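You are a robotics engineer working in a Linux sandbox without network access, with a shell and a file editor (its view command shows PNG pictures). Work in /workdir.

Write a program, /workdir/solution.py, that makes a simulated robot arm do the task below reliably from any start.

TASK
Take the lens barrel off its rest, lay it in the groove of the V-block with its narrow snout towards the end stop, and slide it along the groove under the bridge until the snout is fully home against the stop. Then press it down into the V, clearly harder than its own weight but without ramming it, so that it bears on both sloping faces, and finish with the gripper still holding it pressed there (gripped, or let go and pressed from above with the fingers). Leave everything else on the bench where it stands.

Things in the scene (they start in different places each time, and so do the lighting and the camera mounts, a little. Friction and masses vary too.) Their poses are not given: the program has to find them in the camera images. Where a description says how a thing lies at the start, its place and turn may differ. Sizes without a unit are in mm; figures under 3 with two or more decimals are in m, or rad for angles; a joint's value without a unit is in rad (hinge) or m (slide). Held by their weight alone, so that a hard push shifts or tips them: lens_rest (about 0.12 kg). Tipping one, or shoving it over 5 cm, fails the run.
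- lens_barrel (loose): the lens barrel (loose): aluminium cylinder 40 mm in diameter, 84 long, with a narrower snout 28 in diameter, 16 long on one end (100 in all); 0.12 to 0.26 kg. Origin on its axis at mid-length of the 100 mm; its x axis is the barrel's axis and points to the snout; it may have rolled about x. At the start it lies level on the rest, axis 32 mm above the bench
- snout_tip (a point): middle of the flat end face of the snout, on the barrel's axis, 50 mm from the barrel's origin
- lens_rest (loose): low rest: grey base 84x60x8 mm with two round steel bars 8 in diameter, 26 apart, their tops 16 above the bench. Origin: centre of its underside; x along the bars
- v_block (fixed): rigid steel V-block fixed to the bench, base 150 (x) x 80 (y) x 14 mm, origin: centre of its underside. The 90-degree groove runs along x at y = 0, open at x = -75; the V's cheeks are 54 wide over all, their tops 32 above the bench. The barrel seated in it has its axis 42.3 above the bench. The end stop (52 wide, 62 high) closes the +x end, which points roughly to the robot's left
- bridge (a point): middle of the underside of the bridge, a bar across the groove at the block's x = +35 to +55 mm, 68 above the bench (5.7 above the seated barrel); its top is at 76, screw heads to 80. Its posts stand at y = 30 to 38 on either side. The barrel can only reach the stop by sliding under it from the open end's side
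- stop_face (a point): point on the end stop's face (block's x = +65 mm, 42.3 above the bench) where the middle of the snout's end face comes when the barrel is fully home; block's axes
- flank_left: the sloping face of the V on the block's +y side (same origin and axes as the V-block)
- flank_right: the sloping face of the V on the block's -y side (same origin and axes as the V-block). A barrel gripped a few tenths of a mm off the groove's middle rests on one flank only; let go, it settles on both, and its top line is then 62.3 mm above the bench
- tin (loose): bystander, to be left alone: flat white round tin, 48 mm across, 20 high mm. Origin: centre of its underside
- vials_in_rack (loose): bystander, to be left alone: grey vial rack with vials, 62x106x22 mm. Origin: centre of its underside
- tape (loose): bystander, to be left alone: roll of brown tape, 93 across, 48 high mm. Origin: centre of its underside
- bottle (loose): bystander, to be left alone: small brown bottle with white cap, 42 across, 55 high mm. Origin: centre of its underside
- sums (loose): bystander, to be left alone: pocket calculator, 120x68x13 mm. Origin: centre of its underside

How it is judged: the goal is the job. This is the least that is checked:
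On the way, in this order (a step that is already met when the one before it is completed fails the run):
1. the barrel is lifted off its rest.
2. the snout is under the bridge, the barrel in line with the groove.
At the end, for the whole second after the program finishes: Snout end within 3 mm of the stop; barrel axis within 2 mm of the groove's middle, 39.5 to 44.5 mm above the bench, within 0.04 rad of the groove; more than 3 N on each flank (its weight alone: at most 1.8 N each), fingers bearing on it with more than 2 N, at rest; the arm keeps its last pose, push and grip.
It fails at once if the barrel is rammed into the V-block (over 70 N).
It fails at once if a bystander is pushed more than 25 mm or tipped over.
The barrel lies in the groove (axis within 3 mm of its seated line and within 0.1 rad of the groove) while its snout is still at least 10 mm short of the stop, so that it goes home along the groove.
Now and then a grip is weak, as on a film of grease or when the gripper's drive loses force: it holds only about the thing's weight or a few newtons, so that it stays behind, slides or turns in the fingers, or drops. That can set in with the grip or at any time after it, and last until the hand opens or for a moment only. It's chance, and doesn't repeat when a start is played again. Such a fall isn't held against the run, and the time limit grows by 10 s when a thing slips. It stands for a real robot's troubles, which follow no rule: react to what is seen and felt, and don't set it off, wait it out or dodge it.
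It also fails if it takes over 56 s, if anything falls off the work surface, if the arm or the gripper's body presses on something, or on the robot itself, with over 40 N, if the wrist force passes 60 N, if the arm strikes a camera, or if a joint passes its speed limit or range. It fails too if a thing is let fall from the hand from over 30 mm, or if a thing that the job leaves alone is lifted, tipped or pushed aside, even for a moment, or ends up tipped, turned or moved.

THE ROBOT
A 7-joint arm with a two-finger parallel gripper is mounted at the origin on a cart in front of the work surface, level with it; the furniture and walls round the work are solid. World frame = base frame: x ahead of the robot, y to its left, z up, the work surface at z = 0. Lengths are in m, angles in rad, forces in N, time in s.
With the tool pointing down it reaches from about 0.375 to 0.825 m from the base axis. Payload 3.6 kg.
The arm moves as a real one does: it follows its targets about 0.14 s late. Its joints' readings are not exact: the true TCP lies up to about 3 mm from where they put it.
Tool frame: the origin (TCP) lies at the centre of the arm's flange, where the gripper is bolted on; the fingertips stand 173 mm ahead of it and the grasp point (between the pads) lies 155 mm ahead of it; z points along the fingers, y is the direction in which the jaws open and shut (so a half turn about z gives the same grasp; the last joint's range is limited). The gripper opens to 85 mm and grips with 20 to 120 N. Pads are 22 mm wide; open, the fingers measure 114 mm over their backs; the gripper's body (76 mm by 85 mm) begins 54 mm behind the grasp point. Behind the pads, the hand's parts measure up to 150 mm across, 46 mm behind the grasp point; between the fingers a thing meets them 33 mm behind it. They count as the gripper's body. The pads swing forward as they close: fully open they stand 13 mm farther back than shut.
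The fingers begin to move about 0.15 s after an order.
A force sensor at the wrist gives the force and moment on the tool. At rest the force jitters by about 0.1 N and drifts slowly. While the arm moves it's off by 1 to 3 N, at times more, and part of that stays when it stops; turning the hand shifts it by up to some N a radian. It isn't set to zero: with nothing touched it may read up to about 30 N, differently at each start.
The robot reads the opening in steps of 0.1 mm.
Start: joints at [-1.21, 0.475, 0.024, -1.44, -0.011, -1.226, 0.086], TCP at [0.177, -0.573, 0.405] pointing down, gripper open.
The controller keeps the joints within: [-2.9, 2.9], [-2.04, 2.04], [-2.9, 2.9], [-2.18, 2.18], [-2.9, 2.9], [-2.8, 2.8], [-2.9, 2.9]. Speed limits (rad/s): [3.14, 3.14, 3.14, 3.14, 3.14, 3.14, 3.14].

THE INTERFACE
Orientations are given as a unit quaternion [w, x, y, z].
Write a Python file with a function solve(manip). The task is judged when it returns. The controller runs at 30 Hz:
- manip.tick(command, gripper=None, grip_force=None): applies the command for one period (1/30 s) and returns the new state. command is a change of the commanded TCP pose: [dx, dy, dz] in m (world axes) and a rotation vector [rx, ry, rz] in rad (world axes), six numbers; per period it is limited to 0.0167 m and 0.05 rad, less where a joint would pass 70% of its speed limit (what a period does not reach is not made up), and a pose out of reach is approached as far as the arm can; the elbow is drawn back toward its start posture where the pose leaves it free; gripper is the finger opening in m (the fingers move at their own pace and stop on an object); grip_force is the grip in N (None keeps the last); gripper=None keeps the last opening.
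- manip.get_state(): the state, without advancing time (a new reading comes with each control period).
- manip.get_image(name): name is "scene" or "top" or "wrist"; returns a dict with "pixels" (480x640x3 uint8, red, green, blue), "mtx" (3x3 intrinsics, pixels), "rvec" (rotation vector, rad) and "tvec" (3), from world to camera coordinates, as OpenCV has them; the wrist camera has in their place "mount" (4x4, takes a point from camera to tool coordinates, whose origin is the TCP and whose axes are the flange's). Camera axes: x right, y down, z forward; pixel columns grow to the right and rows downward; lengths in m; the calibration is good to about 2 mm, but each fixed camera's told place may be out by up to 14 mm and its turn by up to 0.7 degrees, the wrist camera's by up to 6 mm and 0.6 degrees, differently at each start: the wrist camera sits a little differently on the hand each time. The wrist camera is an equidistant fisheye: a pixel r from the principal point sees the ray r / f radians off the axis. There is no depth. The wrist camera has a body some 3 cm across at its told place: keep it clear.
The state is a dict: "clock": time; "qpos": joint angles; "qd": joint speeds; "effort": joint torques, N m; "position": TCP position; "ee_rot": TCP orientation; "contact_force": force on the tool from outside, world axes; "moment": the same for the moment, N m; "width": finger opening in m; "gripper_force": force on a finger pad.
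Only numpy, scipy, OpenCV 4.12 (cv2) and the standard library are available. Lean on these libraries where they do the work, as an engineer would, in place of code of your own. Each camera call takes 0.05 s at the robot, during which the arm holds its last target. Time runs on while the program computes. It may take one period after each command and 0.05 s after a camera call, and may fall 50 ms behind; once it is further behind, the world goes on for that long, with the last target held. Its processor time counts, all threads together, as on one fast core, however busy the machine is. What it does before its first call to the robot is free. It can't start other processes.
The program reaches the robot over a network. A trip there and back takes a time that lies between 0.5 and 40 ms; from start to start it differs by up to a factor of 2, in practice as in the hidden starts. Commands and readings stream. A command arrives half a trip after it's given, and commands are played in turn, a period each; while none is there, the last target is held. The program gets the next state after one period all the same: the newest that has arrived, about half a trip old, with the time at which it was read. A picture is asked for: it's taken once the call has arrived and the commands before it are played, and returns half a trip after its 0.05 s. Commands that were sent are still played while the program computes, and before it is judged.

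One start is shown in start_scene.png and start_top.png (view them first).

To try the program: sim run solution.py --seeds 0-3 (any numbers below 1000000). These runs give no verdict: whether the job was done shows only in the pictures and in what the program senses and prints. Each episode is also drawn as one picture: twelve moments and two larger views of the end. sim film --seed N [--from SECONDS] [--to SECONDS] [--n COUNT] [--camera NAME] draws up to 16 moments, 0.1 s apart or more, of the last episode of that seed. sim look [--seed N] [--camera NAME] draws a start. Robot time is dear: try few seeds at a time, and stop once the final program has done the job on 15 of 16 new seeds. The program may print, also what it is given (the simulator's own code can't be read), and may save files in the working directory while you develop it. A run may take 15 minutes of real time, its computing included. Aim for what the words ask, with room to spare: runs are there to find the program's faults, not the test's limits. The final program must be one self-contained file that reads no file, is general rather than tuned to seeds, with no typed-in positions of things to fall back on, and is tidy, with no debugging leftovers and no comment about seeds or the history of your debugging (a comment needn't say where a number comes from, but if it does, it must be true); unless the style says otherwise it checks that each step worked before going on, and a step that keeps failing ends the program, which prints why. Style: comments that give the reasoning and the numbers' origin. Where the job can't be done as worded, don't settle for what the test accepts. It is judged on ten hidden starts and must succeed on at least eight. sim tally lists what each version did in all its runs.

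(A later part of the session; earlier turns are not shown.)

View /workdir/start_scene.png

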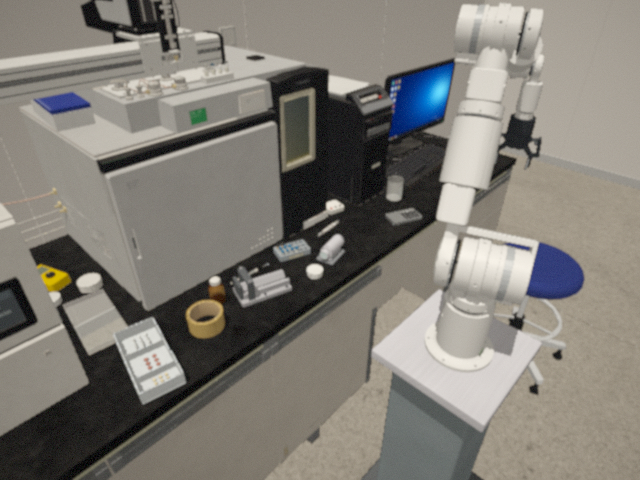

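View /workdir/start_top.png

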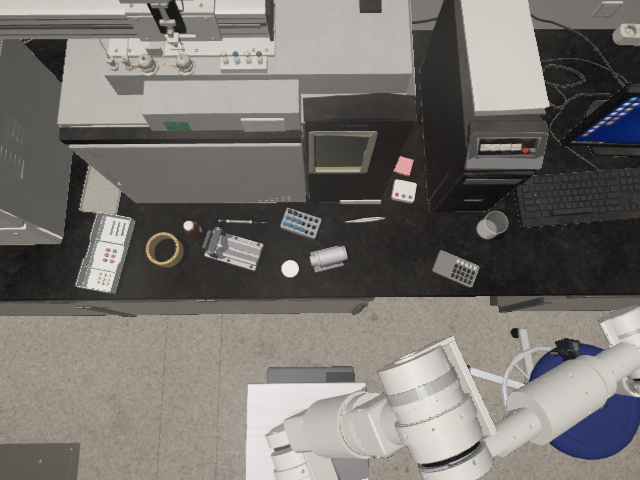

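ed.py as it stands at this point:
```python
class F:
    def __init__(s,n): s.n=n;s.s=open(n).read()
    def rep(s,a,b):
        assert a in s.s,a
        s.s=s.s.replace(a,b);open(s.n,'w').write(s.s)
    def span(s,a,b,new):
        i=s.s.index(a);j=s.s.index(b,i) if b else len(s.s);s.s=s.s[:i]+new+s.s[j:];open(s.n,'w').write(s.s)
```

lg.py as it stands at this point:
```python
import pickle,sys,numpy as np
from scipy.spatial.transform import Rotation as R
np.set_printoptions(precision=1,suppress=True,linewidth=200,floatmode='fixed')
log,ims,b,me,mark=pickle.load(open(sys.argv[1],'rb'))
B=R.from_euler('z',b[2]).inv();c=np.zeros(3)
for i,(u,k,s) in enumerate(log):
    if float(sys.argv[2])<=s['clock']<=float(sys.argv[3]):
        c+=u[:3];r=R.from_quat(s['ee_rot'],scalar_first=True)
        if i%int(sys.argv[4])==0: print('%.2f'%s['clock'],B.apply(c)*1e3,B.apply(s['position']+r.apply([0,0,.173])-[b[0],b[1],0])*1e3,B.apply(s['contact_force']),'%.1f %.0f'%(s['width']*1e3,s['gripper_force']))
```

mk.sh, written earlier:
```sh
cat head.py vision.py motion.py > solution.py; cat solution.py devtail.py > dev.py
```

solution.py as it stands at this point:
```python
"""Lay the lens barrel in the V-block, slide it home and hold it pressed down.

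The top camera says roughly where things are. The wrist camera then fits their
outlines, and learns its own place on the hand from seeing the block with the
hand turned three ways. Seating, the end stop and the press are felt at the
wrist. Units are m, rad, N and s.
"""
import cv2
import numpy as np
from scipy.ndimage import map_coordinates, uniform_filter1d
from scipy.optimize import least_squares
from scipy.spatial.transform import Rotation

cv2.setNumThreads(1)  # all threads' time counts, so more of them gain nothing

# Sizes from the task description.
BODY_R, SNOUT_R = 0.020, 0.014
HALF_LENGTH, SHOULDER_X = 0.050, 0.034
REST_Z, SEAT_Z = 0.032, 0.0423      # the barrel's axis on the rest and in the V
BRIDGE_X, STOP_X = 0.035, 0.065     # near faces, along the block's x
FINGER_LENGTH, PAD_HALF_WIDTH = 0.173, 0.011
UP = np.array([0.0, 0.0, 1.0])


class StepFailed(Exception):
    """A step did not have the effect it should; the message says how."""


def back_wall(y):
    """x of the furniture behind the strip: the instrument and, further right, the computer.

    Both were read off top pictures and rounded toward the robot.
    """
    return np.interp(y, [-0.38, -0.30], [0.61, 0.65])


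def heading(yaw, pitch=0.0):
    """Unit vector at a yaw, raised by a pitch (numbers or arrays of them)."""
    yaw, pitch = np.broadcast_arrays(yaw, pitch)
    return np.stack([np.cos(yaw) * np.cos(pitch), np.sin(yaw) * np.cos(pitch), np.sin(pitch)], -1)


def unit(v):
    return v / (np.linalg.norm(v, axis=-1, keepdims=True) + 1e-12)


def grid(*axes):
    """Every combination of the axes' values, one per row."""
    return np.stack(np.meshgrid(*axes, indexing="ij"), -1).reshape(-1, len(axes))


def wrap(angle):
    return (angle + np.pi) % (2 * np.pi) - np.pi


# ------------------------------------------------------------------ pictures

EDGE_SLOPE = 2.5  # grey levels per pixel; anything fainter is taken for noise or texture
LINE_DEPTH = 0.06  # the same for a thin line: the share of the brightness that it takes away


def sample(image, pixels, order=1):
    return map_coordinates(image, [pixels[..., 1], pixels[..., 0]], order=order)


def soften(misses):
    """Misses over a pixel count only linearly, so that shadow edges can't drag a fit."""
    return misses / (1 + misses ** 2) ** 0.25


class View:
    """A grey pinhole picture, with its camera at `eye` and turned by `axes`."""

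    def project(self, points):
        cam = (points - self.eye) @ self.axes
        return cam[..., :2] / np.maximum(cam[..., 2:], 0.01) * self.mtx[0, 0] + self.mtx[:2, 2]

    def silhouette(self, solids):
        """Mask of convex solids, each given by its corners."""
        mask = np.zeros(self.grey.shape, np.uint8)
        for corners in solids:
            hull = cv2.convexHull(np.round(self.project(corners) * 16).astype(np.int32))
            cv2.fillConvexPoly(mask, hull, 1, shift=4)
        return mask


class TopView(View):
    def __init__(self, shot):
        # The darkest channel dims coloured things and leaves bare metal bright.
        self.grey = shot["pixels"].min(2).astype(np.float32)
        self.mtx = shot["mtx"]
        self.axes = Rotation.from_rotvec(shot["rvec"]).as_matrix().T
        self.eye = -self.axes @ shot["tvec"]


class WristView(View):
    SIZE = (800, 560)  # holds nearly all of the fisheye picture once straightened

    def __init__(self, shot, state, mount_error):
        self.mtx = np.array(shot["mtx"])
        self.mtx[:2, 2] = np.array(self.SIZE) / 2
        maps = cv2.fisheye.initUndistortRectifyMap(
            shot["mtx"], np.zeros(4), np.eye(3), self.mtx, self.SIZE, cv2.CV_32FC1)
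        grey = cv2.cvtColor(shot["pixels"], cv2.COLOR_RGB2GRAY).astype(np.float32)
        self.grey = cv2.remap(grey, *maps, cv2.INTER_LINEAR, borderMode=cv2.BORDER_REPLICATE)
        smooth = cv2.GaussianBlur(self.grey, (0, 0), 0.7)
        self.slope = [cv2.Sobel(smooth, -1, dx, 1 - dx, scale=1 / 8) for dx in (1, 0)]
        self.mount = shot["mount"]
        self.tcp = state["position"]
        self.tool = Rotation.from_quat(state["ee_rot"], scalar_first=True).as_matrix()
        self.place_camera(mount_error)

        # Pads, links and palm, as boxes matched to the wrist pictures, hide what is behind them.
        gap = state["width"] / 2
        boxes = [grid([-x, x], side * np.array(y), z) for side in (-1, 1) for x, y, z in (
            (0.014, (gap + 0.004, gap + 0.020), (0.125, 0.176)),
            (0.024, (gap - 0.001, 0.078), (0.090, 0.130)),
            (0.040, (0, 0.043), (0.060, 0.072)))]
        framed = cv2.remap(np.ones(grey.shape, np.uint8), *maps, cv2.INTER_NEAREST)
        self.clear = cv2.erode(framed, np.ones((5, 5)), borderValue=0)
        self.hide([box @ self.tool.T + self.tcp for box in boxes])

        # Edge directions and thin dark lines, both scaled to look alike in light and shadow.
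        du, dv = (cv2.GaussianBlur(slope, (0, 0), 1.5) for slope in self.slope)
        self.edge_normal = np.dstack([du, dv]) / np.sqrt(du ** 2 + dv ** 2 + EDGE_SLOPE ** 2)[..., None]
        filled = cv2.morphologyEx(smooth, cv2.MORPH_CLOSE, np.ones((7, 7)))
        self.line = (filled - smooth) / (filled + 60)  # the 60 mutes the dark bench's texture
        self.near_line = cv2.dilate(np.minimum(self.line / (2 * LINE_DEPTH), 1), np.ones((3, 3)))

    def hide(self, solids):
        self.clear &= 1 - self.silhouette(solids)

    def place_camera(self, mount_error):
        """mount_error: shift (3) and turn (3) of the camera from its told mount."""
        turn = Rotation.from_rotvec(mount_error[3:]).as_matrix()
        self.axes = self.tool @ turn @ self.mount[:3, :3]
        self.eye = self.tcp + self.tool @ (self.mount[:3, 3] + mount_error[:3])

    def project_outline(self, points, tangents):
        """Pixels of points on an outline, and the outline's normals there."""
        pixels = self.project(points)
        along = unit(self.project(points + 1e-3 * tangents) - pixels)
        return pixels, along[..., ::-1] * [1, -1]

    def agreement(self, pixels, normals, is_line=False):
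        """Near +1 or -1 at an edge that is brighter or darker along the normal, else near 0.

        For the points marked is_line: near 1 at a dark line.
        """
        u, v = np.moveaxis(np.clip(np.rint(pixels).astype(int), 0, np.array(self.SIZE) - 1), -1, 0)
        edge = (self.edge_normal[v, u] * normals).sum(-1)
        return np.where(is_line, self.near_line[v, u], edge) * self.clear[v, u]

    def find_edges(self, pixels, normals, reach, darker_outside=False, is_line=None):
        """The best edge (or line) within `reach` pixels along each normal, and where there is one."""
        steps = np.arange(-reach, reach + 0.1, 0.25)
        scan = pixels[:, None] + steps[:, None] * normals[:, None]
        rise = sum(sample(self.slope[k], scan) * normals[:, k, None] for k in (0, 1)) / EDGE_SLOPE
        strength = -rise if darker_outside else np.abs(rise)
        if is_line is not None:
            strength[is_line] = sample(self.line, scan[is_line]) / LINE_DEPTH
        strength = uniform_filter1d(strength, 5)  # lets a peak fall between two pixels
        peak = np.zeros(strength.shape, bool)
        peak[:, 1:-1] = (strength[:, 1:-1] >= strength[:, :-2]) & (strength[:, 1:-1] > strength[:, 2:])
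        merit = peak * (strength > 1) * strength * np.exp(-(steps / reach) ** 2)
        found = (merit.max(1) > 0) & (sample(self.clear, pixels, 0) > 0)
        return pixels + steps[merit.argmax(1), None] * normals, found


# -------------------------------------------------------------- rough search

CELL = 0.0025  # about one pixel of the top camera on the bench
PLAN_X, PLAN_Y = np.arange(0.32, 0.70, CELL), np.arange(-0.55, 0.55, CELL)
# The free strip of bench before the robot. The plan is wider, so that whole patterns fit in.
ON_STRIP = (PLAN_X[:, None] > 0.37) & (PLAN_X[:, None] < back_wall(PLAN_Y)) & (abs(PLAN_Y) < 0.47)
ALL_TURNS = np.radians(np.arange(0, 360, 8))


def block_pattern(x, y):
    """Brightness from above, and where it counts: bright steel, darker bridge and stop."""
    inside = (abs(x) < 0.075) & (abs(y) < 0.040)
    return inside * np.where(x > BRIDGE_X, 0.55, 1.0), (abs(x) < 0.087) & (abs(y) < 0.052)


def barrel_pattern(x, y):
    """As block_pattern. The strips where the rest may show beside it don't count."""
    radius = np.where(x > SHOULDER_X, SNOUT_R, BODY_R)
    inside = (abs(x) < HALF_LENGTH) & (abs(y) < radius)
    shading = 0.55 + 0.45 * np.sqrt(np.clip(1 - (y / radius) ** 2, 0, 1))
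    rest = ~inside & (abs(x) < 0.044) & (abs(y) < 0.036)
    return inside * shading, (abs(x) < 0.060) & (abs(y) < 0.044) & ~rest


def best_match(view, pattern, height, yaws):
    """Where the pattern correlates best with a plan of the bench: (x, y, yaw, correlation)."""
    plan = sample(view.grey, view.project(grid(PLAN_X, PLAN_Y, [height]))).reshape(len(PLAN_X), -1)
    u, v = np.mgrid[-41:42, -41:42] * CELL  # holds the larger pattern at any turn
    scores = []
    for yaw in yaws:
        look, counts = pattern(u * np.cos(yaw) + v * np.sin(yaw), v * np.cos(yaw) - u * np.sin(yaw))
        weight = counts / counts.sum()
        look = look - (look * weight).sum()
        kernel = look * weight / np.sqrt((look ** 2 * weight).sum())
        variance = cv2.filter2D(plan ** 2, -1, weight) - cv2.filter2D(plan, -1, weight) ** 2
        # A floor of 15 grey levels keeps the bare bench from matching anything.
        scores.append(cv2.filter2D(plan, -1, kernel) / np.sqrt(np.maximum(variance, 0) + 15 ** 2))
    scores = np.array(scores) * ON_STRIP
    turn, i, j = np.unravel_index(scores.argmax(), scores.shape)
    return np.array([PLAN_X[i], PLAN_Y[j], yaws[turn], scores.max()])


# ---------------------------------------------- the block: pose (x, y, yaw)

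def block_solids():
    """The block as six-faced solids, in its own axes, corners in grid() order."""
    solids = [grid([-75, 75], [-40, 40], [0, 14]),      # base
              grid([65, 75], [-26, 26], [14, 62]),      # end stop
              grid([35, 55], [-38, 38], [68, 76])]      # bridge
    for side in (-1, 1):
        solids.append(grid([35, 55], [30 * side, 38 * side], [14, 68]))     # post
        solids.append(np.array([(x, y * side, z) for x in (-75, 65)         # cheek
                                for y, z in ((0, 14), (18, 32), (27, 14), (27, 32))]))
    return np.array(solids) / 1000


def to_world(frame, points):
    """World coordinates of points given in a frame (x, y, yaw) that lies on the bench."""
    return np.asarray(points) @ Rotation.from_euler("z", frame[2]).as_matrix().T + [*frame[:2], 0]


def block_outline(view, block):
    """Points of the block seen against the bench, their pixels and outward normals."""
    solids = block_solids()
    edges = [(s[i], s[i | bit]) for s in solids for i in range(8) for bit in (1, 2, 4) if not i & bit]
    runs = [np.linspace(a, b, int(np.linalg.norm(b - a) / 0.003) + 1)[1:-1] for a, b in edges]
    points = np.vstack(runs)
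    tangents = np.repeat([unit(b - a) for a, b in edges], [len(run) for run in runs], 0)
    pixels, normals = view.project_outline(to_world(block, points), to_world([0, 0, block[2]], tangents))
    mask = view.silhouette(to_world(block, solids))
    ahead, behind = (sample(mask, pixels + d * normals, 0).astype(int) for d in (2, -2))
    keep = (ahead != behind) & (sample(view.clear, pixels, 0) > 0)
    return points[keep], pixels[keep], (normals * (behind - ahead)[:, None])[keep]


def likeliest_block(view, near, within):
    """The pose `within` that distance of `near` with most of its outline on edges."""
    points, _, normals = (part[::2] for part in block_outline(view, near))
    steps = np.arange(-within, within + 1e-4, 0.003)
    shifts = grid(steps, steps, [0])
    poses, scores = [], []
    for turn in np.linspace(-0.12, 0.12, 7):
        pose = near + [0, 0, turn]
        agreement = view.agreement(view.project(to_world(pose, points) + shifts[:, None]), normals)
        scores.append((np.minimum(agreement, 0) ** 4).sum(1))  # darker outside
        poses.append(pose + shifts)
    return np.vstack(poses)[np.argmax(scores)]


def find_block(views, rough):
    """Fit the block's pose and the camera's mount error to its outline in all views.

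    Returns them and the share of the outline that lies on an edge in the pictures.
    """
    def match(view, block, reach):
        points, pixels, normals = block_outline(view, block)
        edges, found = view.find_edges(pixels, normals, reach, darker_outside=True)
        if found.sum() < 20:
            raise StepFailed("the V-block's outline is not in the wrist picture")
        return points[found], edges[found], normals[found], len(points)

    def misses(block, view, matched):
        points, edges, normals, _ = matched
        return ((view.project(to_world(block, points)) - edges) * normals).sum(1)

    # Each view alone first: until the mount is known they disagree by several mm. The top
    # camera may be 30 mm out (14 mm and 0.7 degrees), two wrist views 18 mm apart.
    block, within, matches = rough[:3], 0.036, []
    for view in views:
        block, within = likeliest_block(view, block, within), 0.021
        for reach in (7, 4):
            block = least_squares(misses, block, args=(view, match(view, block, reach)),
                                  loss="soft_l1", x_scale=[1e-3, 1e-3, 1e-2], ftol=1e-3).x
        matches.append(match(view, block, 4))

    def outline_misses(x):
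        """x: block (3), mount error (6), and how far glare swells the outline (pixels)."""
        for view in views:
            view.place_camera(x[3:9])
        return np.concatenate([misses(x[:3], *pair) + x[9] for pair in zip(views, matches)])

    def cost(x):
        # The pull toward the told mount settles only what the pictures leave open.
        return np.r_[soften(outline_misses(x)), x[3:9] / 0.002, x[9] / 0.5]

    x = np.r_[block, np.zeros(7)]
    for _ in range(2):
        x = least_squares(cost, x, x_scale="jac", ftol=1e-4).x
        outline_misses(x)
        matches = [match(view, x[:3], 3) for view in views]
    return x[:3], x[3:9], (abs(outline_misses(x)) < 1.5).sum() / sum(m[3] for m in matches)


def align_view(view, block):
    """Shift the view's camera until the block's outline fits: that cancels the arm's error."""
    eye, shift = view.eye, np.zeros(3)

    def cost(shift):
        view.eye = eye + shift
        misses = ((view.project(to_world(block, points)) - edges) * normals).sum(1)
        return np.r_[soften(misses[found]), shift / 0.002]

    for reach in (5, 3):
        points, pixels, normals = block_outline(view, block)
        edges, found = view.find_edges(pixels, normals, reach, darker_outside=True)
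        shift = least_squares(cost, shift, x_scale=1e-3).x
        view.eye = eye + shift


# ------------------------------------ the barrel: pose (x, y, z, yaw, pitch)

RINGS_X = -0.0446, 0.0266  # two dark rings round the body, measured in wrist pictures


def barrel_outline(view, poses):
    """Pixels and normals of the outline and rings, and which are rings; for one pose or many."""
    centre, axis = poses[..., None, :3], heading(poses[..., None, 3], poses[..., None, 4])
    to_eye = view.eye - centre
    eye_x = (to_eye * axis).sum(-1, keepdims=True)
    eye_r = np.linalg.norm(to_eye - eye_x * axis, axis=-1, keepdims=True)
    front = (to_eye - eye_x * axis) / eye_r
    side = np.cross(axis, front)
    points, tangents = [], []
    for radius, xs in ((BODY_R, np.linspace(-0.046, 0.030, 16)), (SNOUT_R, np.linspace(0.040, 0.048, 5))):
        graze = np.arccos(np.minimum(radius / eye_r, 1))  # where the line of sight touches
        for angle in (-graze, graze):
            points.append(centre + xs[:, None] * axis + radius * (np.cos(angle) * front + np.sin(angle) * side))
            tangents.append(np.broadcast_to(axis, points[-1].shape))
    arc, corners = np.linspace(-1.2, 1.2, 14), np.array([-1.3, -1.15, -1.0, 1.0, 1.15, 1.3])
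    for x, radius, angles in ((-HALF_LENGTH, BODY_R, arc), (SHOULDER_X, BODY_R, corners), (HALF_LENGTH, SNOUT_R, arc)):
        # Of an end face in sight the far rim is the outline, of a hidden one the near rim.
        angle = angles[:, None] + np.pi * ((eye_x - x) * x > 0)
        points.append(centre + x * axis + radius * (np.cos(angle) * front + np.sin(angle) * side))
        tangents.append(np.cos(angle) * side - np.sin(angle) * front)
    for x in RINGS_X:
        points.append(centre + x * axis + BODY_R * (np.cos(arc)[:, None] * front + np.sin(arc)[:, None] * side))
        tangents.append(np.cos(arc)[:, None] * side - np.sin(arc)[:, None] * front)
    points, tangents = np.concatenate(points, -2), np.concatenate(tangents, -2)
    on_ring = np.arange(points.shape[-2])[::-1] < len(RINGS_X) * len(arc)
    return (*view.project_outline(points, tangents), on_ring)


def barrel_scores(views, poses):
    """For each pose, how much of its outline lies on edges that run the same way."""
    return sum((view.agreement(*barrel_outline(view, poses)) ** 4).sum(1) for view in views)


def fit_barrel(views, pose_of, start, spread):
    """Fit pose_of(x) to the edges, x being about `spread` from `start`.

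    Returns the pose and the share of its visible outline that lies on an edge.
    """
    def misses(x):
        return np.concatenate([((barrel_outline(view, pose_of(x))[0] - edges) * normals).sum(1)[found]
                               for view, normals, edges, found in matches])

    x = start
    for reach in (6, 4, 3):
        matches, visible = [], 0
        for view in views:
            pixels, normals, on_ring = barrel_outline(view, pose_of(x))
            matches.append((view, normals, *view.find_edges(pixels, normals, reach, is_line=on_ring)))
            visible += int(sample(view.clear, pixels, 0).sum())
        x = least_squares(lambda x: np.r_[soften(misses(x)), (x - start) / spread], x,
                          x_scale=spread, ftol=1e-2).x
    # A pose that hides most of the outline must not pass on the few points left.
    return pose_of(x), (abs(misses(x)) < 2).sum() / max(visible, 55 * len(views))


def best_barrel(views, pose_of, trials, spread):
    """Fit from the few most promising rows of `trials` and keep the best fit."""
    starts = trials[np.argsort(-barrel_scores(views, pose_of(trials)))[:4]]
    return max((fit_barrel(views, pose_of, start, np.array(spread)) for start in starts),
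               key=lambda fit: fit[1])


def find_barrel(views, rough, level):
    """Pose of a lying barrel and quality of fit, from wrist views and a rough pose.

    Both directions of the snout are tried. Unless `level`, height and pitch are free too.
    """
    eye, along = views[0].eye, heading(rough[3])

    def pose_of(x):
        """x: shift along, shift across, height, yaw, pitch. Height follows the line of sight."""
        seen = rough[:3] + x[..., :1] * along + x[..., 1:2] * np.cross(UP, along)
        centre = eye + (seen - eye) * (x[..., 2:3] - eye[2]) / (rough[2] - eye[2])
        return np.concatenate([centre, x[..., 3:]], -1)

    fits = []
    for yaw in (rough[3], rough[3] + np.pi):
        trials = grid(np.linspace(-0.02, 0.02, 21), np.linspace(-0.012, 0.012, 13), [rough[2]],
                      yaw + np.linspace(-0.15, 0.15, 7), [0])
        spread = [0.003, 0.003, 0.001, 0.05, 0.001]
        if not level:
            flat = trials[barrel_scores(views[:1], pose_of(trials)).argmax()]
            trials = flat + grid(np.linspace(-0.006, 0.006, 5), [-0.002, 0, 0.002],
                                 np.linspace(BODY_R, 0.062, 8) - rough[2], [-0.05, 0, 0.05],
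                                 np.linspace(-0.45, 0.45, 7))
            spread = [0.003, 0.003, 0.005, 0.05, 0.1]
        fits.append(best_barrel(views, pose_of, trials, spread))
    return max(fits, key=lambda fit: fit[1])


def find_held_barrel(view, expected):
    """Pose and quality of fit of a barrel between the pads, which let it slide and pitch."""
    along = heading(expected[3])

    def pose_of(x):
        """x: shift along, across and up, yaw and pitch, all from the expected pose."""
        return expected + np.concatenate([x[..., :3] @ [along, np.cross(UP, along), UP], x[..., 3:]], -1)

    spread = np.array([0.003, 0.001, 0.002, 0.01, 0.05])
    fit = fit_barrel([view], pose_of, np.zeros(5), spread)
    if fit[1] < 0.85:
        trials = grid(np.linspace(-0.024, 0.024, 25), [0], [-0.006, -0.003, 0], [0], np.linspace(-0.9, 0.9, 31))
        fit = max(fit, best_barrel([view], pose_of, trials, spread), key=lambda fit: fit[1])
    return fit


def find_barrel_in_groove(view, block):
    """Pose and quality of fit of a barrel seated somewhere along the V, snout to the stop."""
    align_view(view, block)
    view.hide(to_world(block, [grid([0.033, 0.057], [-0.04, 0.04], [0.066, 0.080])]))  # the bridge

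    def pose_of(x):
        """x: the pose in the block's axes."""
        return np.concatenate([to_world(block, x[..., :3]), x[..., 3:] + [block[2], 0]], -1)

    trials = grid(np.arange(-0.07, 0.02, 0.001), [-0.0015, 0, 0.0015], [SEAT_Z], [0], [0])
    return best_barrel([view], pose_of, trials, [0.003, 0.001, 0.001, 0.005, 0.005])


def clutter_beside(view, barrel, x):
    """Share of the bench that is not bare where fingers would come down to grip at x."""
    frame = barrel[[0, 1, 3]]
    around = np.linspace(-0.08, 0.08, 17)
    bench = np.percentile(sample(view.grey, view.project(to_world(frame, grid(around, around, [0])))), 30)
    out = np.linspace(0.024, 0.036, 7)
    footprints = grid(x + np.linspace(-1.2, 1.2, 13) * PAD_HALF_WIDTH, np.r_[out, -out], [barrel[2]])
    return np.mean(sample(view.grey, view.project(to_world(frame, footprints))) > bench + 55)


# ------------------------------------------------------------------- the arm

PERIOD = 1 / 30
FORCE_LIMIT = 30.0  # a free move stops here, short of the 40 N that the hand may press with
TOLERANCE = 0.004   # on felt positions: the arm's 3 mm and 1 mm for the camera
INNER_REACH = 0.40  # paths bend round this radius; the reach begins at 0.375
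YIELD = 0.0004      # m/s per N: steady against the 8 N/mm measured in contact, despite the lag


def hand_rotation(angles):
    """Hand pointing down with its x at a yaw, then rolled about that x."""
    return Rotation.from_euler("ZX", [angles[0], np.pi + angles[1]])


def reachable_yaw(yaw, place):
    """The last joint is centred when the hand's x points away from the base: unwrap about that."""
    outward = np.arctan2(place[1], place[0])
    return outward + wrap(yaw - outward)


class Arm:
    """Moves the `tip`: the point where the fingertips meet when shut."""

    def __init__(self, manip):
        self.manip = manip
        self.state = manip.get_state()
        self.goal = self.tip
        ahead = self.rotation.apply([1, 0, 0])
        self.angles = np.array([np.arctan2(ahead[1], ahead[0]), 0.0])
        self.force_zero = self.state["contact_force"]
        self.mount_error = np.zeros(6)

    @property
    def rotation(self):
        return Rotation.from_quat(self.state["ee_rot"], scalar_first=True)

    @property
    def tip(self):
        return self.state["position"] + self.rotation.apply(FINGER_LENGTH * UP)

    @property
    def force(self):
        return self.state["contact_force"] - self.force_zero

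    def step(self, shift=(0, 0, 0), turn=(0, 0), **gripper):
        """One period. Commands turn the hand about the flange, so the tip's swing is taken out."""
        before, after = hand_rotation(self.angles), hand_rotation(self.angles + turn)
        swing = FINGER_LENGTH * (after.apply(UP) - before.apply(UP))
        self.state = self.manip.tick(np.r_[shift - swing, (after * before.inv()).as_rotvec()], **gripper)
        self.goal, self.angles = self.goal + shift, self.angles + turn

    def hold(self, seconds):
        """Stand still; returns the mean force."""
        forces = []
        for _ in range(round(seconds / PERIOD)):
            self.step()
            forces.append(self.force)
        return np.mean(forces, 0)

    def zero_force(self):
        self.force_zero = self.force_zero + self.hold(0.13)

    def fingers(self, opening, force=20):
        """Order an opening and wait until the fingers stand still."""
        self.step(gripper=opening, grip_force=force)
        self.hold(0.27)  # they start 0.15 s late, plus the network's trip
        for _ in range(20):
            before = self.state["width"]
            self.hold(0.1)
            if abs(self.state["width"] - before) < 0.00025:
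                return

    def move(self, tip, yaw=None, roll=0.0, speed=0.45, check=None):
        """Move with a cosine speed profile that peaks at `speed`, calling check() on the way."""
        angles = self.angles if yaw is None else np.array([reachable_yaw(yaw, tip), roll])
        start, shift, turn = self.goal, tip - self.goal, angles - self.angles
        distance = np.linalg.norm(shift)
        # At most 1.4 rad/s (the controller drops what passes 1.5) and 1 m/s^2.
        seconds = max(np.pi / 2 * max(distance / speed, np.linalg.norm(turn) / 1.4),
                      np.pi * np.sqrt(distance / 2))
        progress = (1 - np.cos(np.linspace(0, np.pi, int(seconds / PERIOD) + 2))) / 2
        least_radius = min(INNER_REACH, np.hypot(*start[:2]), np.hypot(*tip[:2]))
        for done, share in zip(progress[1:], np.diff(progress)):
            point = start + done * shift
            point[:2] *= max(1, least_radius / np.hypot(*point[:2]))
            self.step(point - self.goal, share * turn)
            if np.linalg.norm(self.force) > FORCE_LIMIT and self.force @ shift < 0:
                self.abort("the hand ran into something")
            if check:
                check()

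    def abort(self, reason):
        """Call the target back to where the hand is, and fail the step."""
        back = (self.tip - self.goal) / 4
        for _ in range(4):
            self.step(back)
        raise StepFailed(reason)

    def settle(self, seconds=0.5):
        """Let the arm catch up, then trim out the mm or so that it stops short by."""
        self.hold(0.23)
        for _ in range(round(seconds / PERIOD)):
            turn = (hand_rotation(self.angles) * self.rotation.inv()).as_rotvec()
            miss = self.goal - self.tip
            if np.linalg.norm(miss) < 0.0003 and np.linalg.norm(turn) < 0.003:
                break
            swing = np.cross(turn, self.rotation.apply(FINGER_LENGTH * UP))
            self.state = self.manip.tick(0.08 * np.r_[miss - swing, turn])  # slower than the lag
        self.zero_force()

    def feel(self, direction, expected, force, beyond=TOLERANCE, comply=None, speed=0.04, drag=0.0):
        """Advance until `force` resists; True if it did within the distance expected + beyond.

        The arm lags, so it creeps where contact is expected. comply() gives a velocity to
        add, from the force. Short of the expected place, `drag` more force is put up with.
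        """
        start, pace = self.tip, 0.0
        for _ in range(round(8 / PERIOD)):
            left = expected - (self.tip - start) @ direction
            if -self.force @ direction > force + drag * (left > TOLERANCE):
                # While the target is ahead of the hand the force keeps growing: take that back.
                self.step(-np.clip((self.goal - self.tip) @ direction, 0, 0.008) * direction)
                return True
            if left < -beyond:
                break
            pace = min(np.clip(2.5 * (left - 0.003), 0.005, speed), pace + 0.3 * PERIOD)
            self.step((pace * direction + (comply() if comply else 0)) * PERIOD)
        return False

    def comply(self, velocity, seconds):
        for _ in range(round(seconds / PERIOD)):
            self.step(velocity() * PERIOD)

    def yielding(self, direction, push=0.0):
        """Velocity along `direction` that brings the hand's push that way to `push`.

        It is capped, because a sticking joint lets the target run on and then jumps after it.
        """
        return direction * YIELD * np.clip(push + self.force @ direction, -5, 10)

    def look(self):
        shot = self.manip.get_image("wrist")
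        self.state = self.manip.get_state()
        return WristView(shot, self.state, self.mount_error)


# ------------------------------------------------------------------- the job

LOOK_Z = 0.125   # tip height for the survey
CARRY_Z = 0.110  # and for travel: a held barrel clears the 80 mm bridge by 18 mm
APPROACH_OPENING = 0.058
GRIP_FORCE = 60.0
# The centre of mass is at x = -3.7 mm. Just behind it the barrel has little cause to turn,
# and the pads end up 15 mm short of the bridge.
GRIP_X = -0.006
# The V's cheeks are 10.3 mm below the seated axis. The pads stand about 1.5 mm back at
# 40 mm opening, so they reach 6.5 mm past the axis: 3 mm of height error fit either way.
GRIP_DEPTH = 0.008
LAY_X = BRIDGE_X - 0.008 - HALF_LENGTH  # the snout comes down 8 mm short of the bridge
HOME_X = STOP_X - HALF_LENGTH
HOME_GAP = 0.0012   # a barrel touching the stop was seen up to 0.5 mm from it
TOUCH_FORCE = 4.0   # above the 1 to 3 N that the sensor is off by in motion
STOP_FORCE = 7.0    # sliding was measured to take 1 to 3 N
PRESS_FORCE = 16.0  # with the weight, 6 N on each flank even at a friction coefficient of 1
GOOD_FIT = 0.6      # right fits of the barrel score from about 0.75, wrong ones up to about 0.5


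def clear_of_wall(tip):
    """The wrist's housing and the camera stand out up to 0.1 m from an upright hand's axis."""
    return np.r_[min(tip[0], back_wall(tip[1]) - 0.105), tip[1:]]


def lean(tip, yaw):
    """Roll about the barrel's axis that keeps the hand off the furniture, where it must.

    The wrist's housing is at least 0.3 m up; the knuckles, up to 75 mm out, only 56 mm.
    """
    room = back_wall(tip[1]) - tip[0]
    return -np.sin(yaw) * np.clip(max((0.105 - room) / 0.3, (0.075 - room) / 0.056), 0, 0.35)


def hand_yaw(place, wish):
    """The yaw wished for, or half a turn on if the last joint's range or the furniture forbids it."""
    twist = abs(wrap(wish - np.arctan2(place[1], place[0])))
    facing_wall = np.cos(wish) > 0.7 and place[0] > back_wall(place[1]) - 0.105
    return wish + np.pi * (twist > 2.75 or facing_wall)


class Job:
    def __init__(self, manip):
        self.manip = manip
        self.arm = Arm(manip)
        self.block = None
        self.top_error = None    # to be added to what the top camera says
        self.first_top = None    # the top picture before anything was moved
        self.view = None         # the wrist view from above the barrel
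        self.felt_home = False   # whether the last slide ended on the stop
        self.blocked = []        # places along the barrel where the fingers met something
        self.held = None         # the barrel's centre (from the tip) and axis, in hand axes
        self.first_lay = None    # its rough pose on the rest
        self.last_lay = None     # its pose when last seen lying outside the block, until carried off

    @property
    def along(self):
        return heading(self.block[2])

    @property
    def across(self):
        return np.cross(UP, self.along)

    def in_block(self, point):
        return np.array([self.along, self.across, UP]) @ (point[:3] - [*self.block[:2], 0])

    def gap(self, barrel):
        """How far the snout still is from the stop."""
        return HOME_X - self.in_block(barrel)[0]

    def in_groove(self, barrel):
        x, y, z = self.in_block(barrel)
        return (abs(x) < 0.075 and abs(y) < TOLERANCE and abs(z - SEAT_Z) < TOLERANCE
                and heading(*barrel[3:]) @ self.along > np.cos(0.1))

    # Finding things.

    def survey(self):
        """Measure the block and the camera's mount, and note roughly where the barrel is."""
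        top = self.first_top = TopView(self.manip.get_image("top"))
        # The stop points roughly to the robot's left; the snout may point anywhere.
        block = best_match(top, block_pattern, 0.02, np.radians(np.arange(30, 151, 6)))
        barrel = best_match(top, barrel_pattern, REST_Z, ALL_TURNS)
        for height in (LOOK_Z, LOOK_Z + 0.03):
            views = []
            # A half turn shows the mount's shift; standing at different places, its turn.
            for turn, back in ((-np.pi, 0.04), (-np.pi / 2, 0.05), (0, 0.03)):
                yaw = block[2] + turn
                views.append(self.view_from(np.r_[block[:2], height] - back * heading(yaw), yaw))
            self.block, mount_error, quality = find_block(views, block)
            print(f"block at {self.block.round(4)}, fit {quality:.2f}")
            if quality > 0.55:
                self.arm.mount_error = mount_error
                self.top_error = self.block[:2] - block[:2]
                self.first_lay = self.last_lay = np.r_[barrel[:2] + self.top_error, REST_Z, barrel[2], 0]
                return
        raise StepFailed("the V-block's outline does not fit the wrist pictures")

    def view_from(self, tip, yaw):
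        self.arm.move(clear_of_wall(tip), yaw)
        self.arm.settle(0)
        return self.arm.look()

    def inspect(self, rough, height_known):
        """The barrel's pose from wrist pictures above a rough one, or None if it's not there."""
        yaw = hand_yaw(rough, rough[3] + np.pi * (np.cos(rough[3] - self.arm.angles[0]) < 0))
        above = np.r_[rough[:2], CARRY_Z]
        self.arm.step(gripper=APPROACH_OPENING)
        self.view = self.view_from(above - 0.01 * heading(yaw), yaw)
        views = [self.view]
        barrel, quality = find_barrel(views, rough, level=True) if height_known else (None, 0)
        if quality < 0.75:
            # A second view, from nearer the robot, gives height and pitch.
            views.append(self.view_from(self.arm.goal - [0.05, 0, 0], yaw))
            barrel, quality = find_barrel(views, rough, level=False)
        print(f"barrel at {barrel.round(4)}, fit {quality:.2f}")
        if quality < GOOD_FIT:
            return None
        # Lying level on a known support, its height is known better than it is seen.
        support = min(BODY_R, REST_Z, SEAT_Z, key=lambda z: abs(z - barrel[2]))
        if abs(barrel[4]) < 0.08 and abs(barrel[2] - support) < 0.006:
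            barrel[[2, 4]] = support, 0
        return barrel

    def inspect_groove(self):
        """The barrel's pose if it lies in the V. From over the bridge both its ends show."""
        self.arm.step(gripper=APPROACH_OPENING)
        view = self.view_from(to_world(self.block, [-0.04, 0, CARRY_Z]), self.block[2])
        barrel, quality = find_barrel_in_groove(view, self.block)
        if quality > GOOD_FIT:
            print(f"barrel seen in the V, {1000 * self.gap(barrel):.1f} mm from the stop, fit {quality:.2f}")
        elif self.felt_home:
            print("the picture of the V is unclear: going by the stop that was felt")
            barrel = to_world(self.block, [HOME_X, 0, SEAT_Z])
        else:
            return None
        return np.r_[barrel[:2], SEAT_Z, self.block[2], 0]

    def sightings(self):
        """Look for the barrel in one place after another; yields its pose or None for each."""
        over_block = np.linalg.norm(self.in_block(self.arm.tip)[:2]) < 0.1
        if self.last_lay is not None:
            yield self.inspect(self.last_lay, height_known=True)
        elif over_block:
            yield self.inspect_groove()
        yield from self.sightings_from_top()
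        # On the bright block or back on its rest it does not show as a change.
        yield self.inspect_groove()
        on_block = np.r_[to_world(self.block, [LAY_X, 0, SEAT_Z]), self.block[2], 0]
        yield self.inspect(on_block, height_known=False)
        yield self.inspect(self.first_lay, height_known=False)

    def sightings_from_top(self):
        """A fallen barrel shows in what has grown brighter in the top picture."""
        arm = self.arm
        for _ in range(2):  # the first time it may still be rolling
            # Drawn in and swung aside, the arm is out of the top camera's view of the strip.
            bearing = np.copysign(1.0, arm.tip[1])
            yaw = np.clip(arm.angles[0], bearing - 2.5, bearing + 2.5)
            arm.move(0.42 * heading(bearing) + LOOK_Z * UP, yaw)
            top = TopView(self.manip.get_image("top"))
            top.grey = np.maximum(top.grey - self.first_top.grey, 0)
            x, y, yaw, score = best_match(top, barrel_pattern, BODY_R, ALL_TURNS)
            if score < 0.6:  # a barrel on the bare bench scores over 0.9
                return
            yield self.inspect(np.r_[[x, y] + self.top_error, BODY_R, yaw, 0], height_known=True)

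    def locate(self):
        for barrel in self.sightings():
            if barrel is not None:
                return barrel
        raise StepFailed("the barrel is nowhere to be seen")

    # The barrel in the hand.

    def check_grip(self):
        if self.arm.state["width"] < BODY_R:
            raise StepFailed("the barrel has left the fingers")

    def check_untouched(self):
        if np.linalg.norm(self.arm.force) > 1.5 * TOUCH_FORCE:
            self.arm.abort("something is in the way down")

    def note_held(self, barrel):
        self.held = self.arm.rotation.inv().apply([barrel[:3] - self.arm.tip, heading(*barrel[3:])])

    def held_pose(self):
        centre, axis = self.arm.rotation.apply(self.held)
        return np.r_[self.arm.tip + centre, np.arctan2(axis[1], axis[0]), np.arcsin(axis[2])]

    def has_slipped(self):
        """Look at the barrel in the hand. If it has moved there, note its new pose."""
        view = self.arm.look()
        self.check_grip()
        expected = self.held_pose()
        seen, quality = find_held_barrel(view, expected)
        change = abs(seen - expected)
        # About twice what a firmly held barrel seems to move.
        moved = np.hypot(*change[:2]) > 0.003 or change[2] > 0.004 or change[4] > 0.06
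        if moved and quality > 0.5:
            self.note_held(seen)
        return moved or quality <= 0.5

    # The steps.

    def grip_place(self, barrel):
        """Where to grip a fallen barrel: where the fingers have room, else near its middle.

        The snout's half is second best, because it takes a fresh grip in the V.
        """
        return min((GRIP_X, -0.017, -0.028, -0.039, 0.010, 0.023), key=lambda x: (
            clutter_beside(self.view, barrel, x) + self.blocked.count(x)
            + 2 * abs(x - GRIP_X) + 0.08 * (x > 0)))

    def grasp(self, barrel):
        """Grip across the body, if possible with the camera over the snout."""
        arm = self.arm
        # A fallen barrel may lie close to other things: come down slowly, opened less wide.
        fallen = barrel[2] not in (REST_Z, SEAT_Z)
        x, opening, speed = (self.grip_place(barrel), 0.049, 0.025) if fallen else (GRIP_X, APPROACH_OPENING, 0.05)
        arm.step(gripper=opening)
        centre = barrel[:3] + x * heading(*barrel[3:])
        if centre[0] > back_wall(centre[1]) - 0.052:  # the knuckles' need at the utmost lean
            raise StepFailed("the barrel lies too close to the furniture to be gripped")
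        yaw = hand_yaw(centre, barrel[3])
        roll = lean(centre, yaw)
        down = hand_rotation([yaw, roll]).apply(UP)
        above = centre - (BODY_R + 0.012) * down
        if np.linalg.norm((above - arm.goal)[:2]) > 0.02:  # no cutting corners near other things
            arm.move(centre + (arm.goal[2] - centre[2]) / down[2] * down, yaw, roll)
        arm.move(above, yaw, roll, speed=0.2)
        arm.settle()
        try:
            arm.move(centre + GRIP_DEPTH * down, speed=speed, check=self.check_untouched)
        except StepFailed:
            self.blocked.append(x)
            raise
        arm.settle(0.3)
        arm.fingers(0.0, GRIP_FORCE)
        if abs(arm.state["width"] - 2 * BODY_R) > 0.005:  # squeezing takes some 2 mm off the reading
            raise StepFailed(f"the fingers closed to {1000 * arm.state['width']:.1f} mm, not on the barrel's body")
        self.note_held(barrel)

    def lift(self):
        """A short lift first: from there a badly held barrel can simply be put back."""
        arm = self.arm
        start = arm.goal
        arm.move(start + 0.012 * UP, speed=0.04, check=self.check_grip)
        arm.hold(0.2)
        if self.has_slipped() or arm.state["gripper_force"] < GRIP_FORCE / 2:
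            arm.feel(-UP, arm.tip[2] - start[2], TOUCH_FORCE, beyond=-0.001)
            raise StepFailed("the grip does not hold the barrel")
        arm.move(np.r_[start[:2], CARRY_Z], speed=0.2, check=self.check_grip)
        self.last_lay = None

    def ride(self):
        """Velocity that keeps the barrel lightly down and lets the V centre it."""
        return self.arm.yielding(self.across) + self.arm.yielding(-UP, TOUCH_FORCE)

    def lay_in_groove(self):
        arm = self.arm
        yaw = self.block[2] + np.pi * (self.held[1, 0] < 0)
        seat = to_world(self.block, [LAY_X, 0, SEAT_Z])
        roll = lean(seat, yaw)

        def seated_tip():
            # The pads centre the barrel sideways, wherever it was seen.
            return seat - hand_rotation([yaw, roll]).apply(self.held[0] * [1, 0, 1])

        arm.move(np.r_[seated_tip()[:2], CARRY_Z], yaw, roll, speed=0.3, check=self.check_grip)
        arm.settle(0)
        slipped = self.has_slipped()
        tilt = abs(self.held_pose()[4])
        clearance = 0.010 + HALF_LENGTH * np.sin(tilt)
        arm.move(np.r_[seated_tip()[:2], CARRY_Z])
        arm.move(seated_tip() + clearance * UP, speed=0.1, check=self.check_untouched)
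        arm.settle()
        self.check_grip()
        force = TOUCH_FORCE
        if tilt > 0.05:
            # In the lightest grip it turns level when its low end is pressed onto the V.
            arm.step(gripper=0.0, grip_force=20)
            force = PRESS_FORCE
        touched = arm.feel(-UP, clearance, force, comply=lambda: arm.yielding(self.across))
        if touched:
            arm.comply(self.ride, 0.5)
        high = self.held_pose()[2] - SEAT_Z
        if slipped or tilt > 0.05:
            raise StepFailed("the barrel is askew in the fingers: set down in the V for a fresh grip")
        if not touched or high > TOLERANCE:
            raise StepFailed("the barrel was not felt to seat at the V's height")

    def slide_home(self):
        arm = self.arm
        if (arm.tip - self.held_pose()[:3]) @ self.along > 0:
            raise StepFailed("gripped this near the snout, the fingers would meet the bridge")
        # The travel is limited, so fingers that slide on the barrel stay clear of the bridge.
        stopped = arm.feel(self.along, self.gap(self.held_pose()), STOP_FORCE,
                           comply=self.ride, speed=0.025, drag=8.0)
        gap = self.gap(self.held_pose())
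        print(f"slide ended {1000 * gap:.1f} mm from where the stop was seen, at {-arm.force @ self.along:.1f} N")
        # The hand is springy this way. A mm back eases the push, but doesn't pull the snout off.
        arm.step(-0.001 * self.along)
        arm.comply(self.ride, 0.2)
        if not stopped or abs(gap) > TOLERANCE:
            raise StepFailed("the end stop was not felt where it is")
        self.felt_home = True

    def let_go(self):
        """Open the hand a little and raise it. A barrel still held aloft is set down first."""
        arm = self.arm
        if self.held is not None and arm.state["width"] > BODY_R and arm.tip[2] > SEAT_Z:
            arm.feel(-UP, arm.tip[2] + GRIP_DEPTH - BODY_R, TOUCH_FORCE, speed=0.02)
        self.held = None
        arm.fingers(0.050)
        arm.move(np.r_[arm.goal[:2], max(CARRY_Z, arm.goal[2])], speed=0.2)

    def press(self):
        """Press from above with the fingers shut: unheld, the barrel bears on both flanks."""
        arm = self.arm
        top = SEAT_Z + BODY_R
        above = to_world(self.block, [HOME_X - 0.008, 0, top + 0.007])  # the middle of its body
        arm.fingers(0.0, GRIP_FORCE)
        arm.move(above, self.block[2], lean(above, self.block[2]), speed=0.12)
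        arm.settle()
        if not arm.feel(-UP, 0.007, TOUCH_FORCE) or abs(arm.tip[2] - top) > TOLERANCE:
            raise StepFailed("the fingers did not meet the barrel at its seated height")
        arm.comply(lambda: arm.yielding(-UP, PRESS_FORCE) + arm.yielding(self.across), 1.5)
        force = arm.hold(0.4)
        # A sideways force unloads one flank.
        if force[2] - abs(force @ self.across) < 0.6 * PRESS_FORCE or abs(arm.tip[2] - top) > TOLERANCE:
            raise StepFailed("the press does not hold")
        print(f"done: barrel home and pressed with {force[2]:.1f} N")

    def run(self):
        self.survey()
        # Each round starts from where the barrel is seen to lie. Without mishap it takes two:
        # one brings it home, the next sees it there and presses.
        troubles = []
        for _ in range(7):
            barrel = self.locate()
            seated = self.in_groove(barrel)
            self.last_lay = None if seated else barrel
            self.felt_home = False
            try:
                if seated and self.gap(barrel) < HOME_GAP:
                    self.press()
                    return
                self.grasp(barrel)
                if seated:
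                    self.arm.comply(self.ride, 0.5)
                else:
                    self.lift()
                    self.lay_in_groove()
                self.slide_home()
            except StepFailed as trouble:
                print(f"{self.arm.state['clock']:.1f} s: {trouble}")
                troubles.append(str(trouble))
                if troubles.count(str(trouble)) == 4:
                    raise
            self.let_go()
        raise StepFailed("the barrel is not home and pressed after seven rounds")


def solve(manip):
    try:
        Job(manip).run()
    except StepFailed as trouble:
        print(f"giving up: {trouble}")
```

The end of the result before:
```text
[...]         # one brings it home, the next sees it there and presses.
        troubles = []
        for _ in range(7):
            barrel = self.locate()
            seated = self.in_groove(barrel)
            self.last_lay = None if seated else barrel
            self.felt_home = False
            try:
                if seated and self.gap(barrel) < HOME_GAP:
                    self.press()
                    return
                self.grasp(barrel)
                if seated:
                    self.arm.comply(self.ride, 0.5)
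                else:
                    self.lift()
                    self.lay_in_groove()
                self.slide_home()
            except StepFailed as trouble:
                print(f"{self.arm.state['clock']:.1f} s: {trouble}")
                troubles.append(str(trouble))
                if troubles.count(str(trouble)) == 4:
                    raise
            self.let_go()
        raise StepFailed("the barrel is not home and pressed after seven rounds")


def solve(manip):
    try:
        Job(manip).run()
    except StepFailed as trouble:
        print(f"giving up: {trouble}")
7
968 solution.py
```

```bash
cd /workdir; python3 - <<'E'
from ed import F
m=F('motion.py');h=F('head.py');v=F('vision.py')
h.rep("[0.61, 0.65]","[0.62, 0.65]")
h.rep("    Both were read off top pictures and rounded toward the robot.","    Their fronts were read off top pictures. They only bound where the hand may go and search.")
m.rep("        self.first_lay = None ","        self.held_look = None    # the same as the camera has it, which may be a few mm off\n        self.first_lay = None ")
m.span("    def check_grip","    # The steps.",'''    def holds_something(self):
        return self.arm.state["width"] > 2 * SNOUT_R - 0.003

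    def check_grip(self):
        if not self.holds_something():
            raise StepFailed("the barrel has left the fingers")

    def check_descent(self):
        if np.linalg.norm(self.arm.force) > 1.5 * TOUCH_FORCE:
            self.arm.abort("something is in the way down")
        if self.held is not None and not self.holds_something():
            self.arm.abort("the barrel has left the fingers")

    def to_hand(self, barrel):
        return self.arm.rotation.inv().apply([barrel[:3] - self.arm.tip, heading(*barrel[3:])])

    def from_hand(self, held):
        centre, axis = self.arm.rotation.apply(held)
        return np.r_[self.arm.tip + centre, np.arctan2(axis[1], axis[0]), np.arcsin(unit(axis)[2])]

    def held_pose(self):
        return self.from_hand(self.held)

    def has_slipped(self):
        """Compare the barrel with how it looked when gripped. If it has moved, note by how much."""
        view = self.arm.look()
        self.check_grip()
        expected = self.from_hand(self.held_look)
        seen, quality = find_held_barrel(view, expected)
        if quality < HELD_FIT:
            return True
        change = abs(seen - expected)
        # At least twice what a firmly held barrel seems to move between pictures.
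        if np.hypot(*change[:2]) < 0.003 and change[2] < 0.004 and change[4] < 0.06:
            return False
        look = self.to_hand(seen)
        self.held, self.held_look = self.held + look - self.held_look, look
        return True

''')
m.rep("check_untouched","check_descent")
m.rep("up to about 0.5\n","up to about 0.5\nHELD_FIT = 0.5      # less is asked in the hand, where nothing else could be taken for it\n")
m.rep("        self.note_held(barrel)\n","        self.held = self.to_hand(barrel)\n")
m.rep('''        start = arm.goal
        arm.move(start + 0.012''','''        start = arm.goal
        seen, quality = find_held_barrel(arm.look(), self.held_pose())
        if quality < HELD_FIT:
            raise StepFailed("what the fingers hold does not look like the barrel")
        self.held_look = self.to_hand(seen)
        arm.move(start + 0.012''')
m.rep('arm.state["width"] > BODY_R and arm.tip','self.holds_something() and arm.tip')
m.rep('''        if np.linalg.norm((above - arm.goal)[:2]) > 0.02:  # no cutting corners near other things
''','''        # Large turns and shifts are made at height, clear of other things.
        if abs(wrap(yaw - arm.angles[0])) > 0.3:
            arm.move(arm.goal, yaw)
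        if np.linalg.norm((above - arm.goal)[:2]) > 0.02:
''')
m.span("        fallen = barrel[2] not","        arm.step(gripper=opening)",'''        if barrel[2] in (REST_Z, SEAT_Z):
            x, opening, speed = GRIP_X, APPROACH_OPENING, 0.05
        else:
            # A fallen barrel may lie close to other things: come down slowly, opened less wide.
            x, opening, speed = self.grip_place(barrel), 0.049, 0.025
''')
m.rep("        arm = self.arm\n        # A fallen barrel may lie close to other things: come down slowly, opened less wide.\n","        arm = self.arm\n")
m.rep('''f"the fingers closed to {1000 * arm.state['width']:.1f} mm, not on the barrel's body"''','''"the fingers did not close on the barrel's body"''')
m.rep("mm from where the stop was seen, at","mm from the expected stop, at")
m.rep("speed=0.1, check","speed=0.08, check")
m.rep('''        arm.move(np.r_[seated_tip()[:2], CARRY_Z])
''','''        arm.move(np.r_[seated_tip()[:2], CARRY_Z])  # makes up for a slip
''')
m.rep("# m/s per N: steady against the 8 N/mm measured in contact, despite the lag","# m/s per N: slow enough for the lag at the 8 N/mm measured in contact")
E
cat > inj.py <<'E'
_hy=hand_yaw
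def hand_yaw(p,w): return w+np.pi if np.sin(w)>0 else w
_f=find_held_barrel
def find_held_barrel(v,e):
    p,q=_f(v,e);print('held',p-e,q);return p,q
E
sh mk.sh; awk 'length>110' solution.py; rm d/r_*; sim run dev2.py --seeds 21;  python3 lg.py d/r_*.pkl 23 31 6
```

```text
            points.append(centre + xs[:, None] * axis + radius * (np.cos(angle) * front + np.sin(angle) * side))
    for x, radius, angles in ((-HALF_LENGTH, BODY_R, arc), (SHOULDER_X, BODY_R, corners), (HALF_LENGTH, SNOUT_R, arc)):
        points.append(centre + x * axis + BODY_R * (np.cos(arc)[:, None] * front + np.sin(arc)[:, None] * side))
        trials = grid(np.linspace(-0.024, 0.024, 25), [0], [-0.006, -0.003, 0], [0], np.linspace(-0.9, 0.9, 31))
seed 21: ran (41.37 s, 1.47 s of it while the program computed)
  peaks (forces smoothed over 0.04 s; joint_speed as a share of its limit): {'wrist_N': 16.55, 'joint_speed': 0.47}
  printed:
    block at [0.5007 0.1856 1.3284], fit 0.88
    barrel at [ 0.5101 -0.2054  0.0318  0.7313  0.0003], fit 0.88
    held [ 0.0003  0.0003 -0.0007 -0.0023 -0.011 ] 1.0
    held [-0.     -0.0001  0.0004 -0.0014  0.001 ] 0.9824561403508771
    held [ 0.      0.0002  0.0008 -0.0045  0.0148] 0.8928571428571429
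    slide ended -0.2 mm from the expected stop, at 8.0 N
    barrel seen in the V, 0.2 mm from the stop, fit 0.94
    done: barrel home and pressed with 15.8 N
    d/r_53816.pkl [-0.0011 -0.0005 -0.0013  0.0035 -0.      0.0015] locate@8.9 grasp@13.9 lift@17.8 lay_in_groove@19.3 slide_home@25.9 locate@30.1 press@34.1
seed 21 drawn, picture: /workdir/pics/film_32_21.png
1 run
23.14 [0.0 0.0 0.0] [-28.3  -0.2  46.0] [ 4.9  8.4 -2.8] 37.9 60
23.34 [ 0.0 -0.1 -0.3] [-28.7   0.2  45.5] [ 4.9  8.7 -2.6] 37.9 60
23.54 [ 0.1 -0.3 -0.5] [-29.1   0.8  44.7] [ 4.9  8.9 -2.4] 37.9 60
23.74 [ 0.3 -0.6 -0.4] [-28.9   0.3  44.8] [ 4.8  8.7 -2.6] 37.9 60
23.94 [ 0.3 -0.6 -1.9] [-28.3  -0.5  45.1] [ 5.0  8.4 -2.7] 37.9 60
24.14 [ 0.3 -0.6 -5.1] [-28.2  -0.6  42.8] [ 5.1  8.5 -3.0] 37.9 60
24.34 [ 0.3 -0.6 -7.0] [-27.7  -1.2  40.3] [ 5.4  8.7 -2.9] 37.9 60
24.54 [ 0.3 -0.6 -8.0] [-27.6  -1.4  38.8] [ 5.1  8.8 -2.9] 37.9 60
24.74 [ 0.3 -0.6 -9.0] [-27.6  -1.3  37.7] [ 4.8  9.0 -2.9] 37.9 60
24.94 [  0.3  -0.6 -10.0] [-27.6  -1.3  36.7] [ 4.9  8.6 -2.7] 37.9 60
25.14 [  0.3  -0.5 -11.0] [-27.6  -1.2  35.7] [ 4.8  8.6 -2.3] 37.9 60
25.34 [  0.3  -0.5 -12.0] [-28.0  -0.2  34.6] [ 4.7 11.8  1.5] 37.9 61
25.54 [  0.3  -0.3 -10.5] [-28.0  -0.2  34.5] [5.5 9.8 1.0] 37.9 61
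25.74 [  0.3  -0.2 -10.6] [-28.3  -0.1  34.6] [ 5.2  9.1 -1.0] 37.9 61
25.94 [  1.3  -0.2 -10.8] [-28.4  -0.1  34.7] [ 5.1  9.1 -1.9] 37.9 60
26.14 [  6.3  -0.1 -11.0] [-27.8  -0.2  34.7] [ 3.8 10.6  0.7] 37.9 61
26.34 [ 11.3   0.1 -10.9] [-22.2  -0.3  34.7] [ 3.8 11.1  0.8] 37.9 61
26.54 [ 16.3   0.2 -11.2] [-13.9  -0.3  34.6] [ 5.0  8.3 -2.3] 37.9 60
26.74 [ 21.3   0.1 -11.4] [-9.9 -0.2 34.5] [ 4.3  8.2 -0.8] 37.9 61
26.94 [ 26.3   0.2 -11.4] [-9.0 -0.3 34.5] [ 1.9 13.3  7.7] 37.9 61
27.14 [ 31.3   0.6 -11.0] [-3.4 -0.3 34.7] [ 3.2 10.8  3.0] 37.9 61
27.34 [ 34.8   0.7 -11.0] [ 2.9 -0.3 34.7] [ 3.8  8.5 -0.2] 37.9 61
27.54 [ 36.0   0.6 -11.1] [ 6.2 -0.3 34.6] [ 4.0  8.3 -0.3] 37.9 61
27.74 [ 37.0   0.6 -11.2] [ 7.5 -0.2 34.6] [3.8 7.5 0.4] 37.9 61
27.94 [ 38.0   0.5 -11.3] [ 9.0 -0.3 34.6] [3.6 7.9 0.7] 37.9 61
28.14 [ 39.0   0.4 -11.3] [ 9.5 -0.3 34.5] [3.0 7.4 1.2] 37.9 61
28.34 [ 40.0   0.3 -11.3] [ 9.5 -0.2 34.5] [1.5 6.0 0.9] 37.9 61
28.54 [ 41.0   0.2 -11.3] [ 9.5 -0.3 34.5] [-0.7  8.9  3.1] 37.9 61
28.74 [ 42.0   0.3 -11.1] [ 9.5 -0.3 34.5] [-1.2  9.5  2.6] 37.9 61
28.94 [ 37.5   0.3 -11.0] [ 9.5 -0.3 34.5] [-1.5  9.8  3.0] 37.9 61
29.14 [ 37.5   0.4 -10.9] [ 9.5 -0.3 34.4] [-0.5 10.1  7.5] 37.9 61
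29.34 [ 37.5   0.4 -10.9] [14.4  1.7 33.6] [ 5.6  9.4 -1.4] 49.5 0
29.54 [37.5  0.4 -8.9] [12.5  1.6 33.0] [ 4.7  8.8 -0.9] 50.0 0
29.74 [37.5  0.4 17.7] [ 7.3  1.6 41.1] [ 4.4  8.2 -2.4] 50.0 0
29.94 [37.5  0.4 52.6] [ 6.5  0.9 72.2] [ 4.6  8.2 -0.8] 50.0 0
30.14 [37.5  0.4 64.8] [  7.0   0.3 102.1] [ 4.4  8.6 -0.5] 50.0 0
30.34 [37.1  0.4 64.8] [  7.8   0.4 109.6] [ 4.7  8.4 -1.0] 57.4 0
30.54 [36.0  0.3 64.8] [  9.5   0.4 110.7] [ 4.9  8.3 -1.1] 58.0 0
30.74 [34.1  0.3 64.8] [ 10.8   0.4 111.7] [ 5.0  8.6 -1.1] 58.0 0
30.94 [31.6  0.2 64.8] [  9.8   1.1 111.7] [ 4.8  8.6 -0.9] 58.0 0
```

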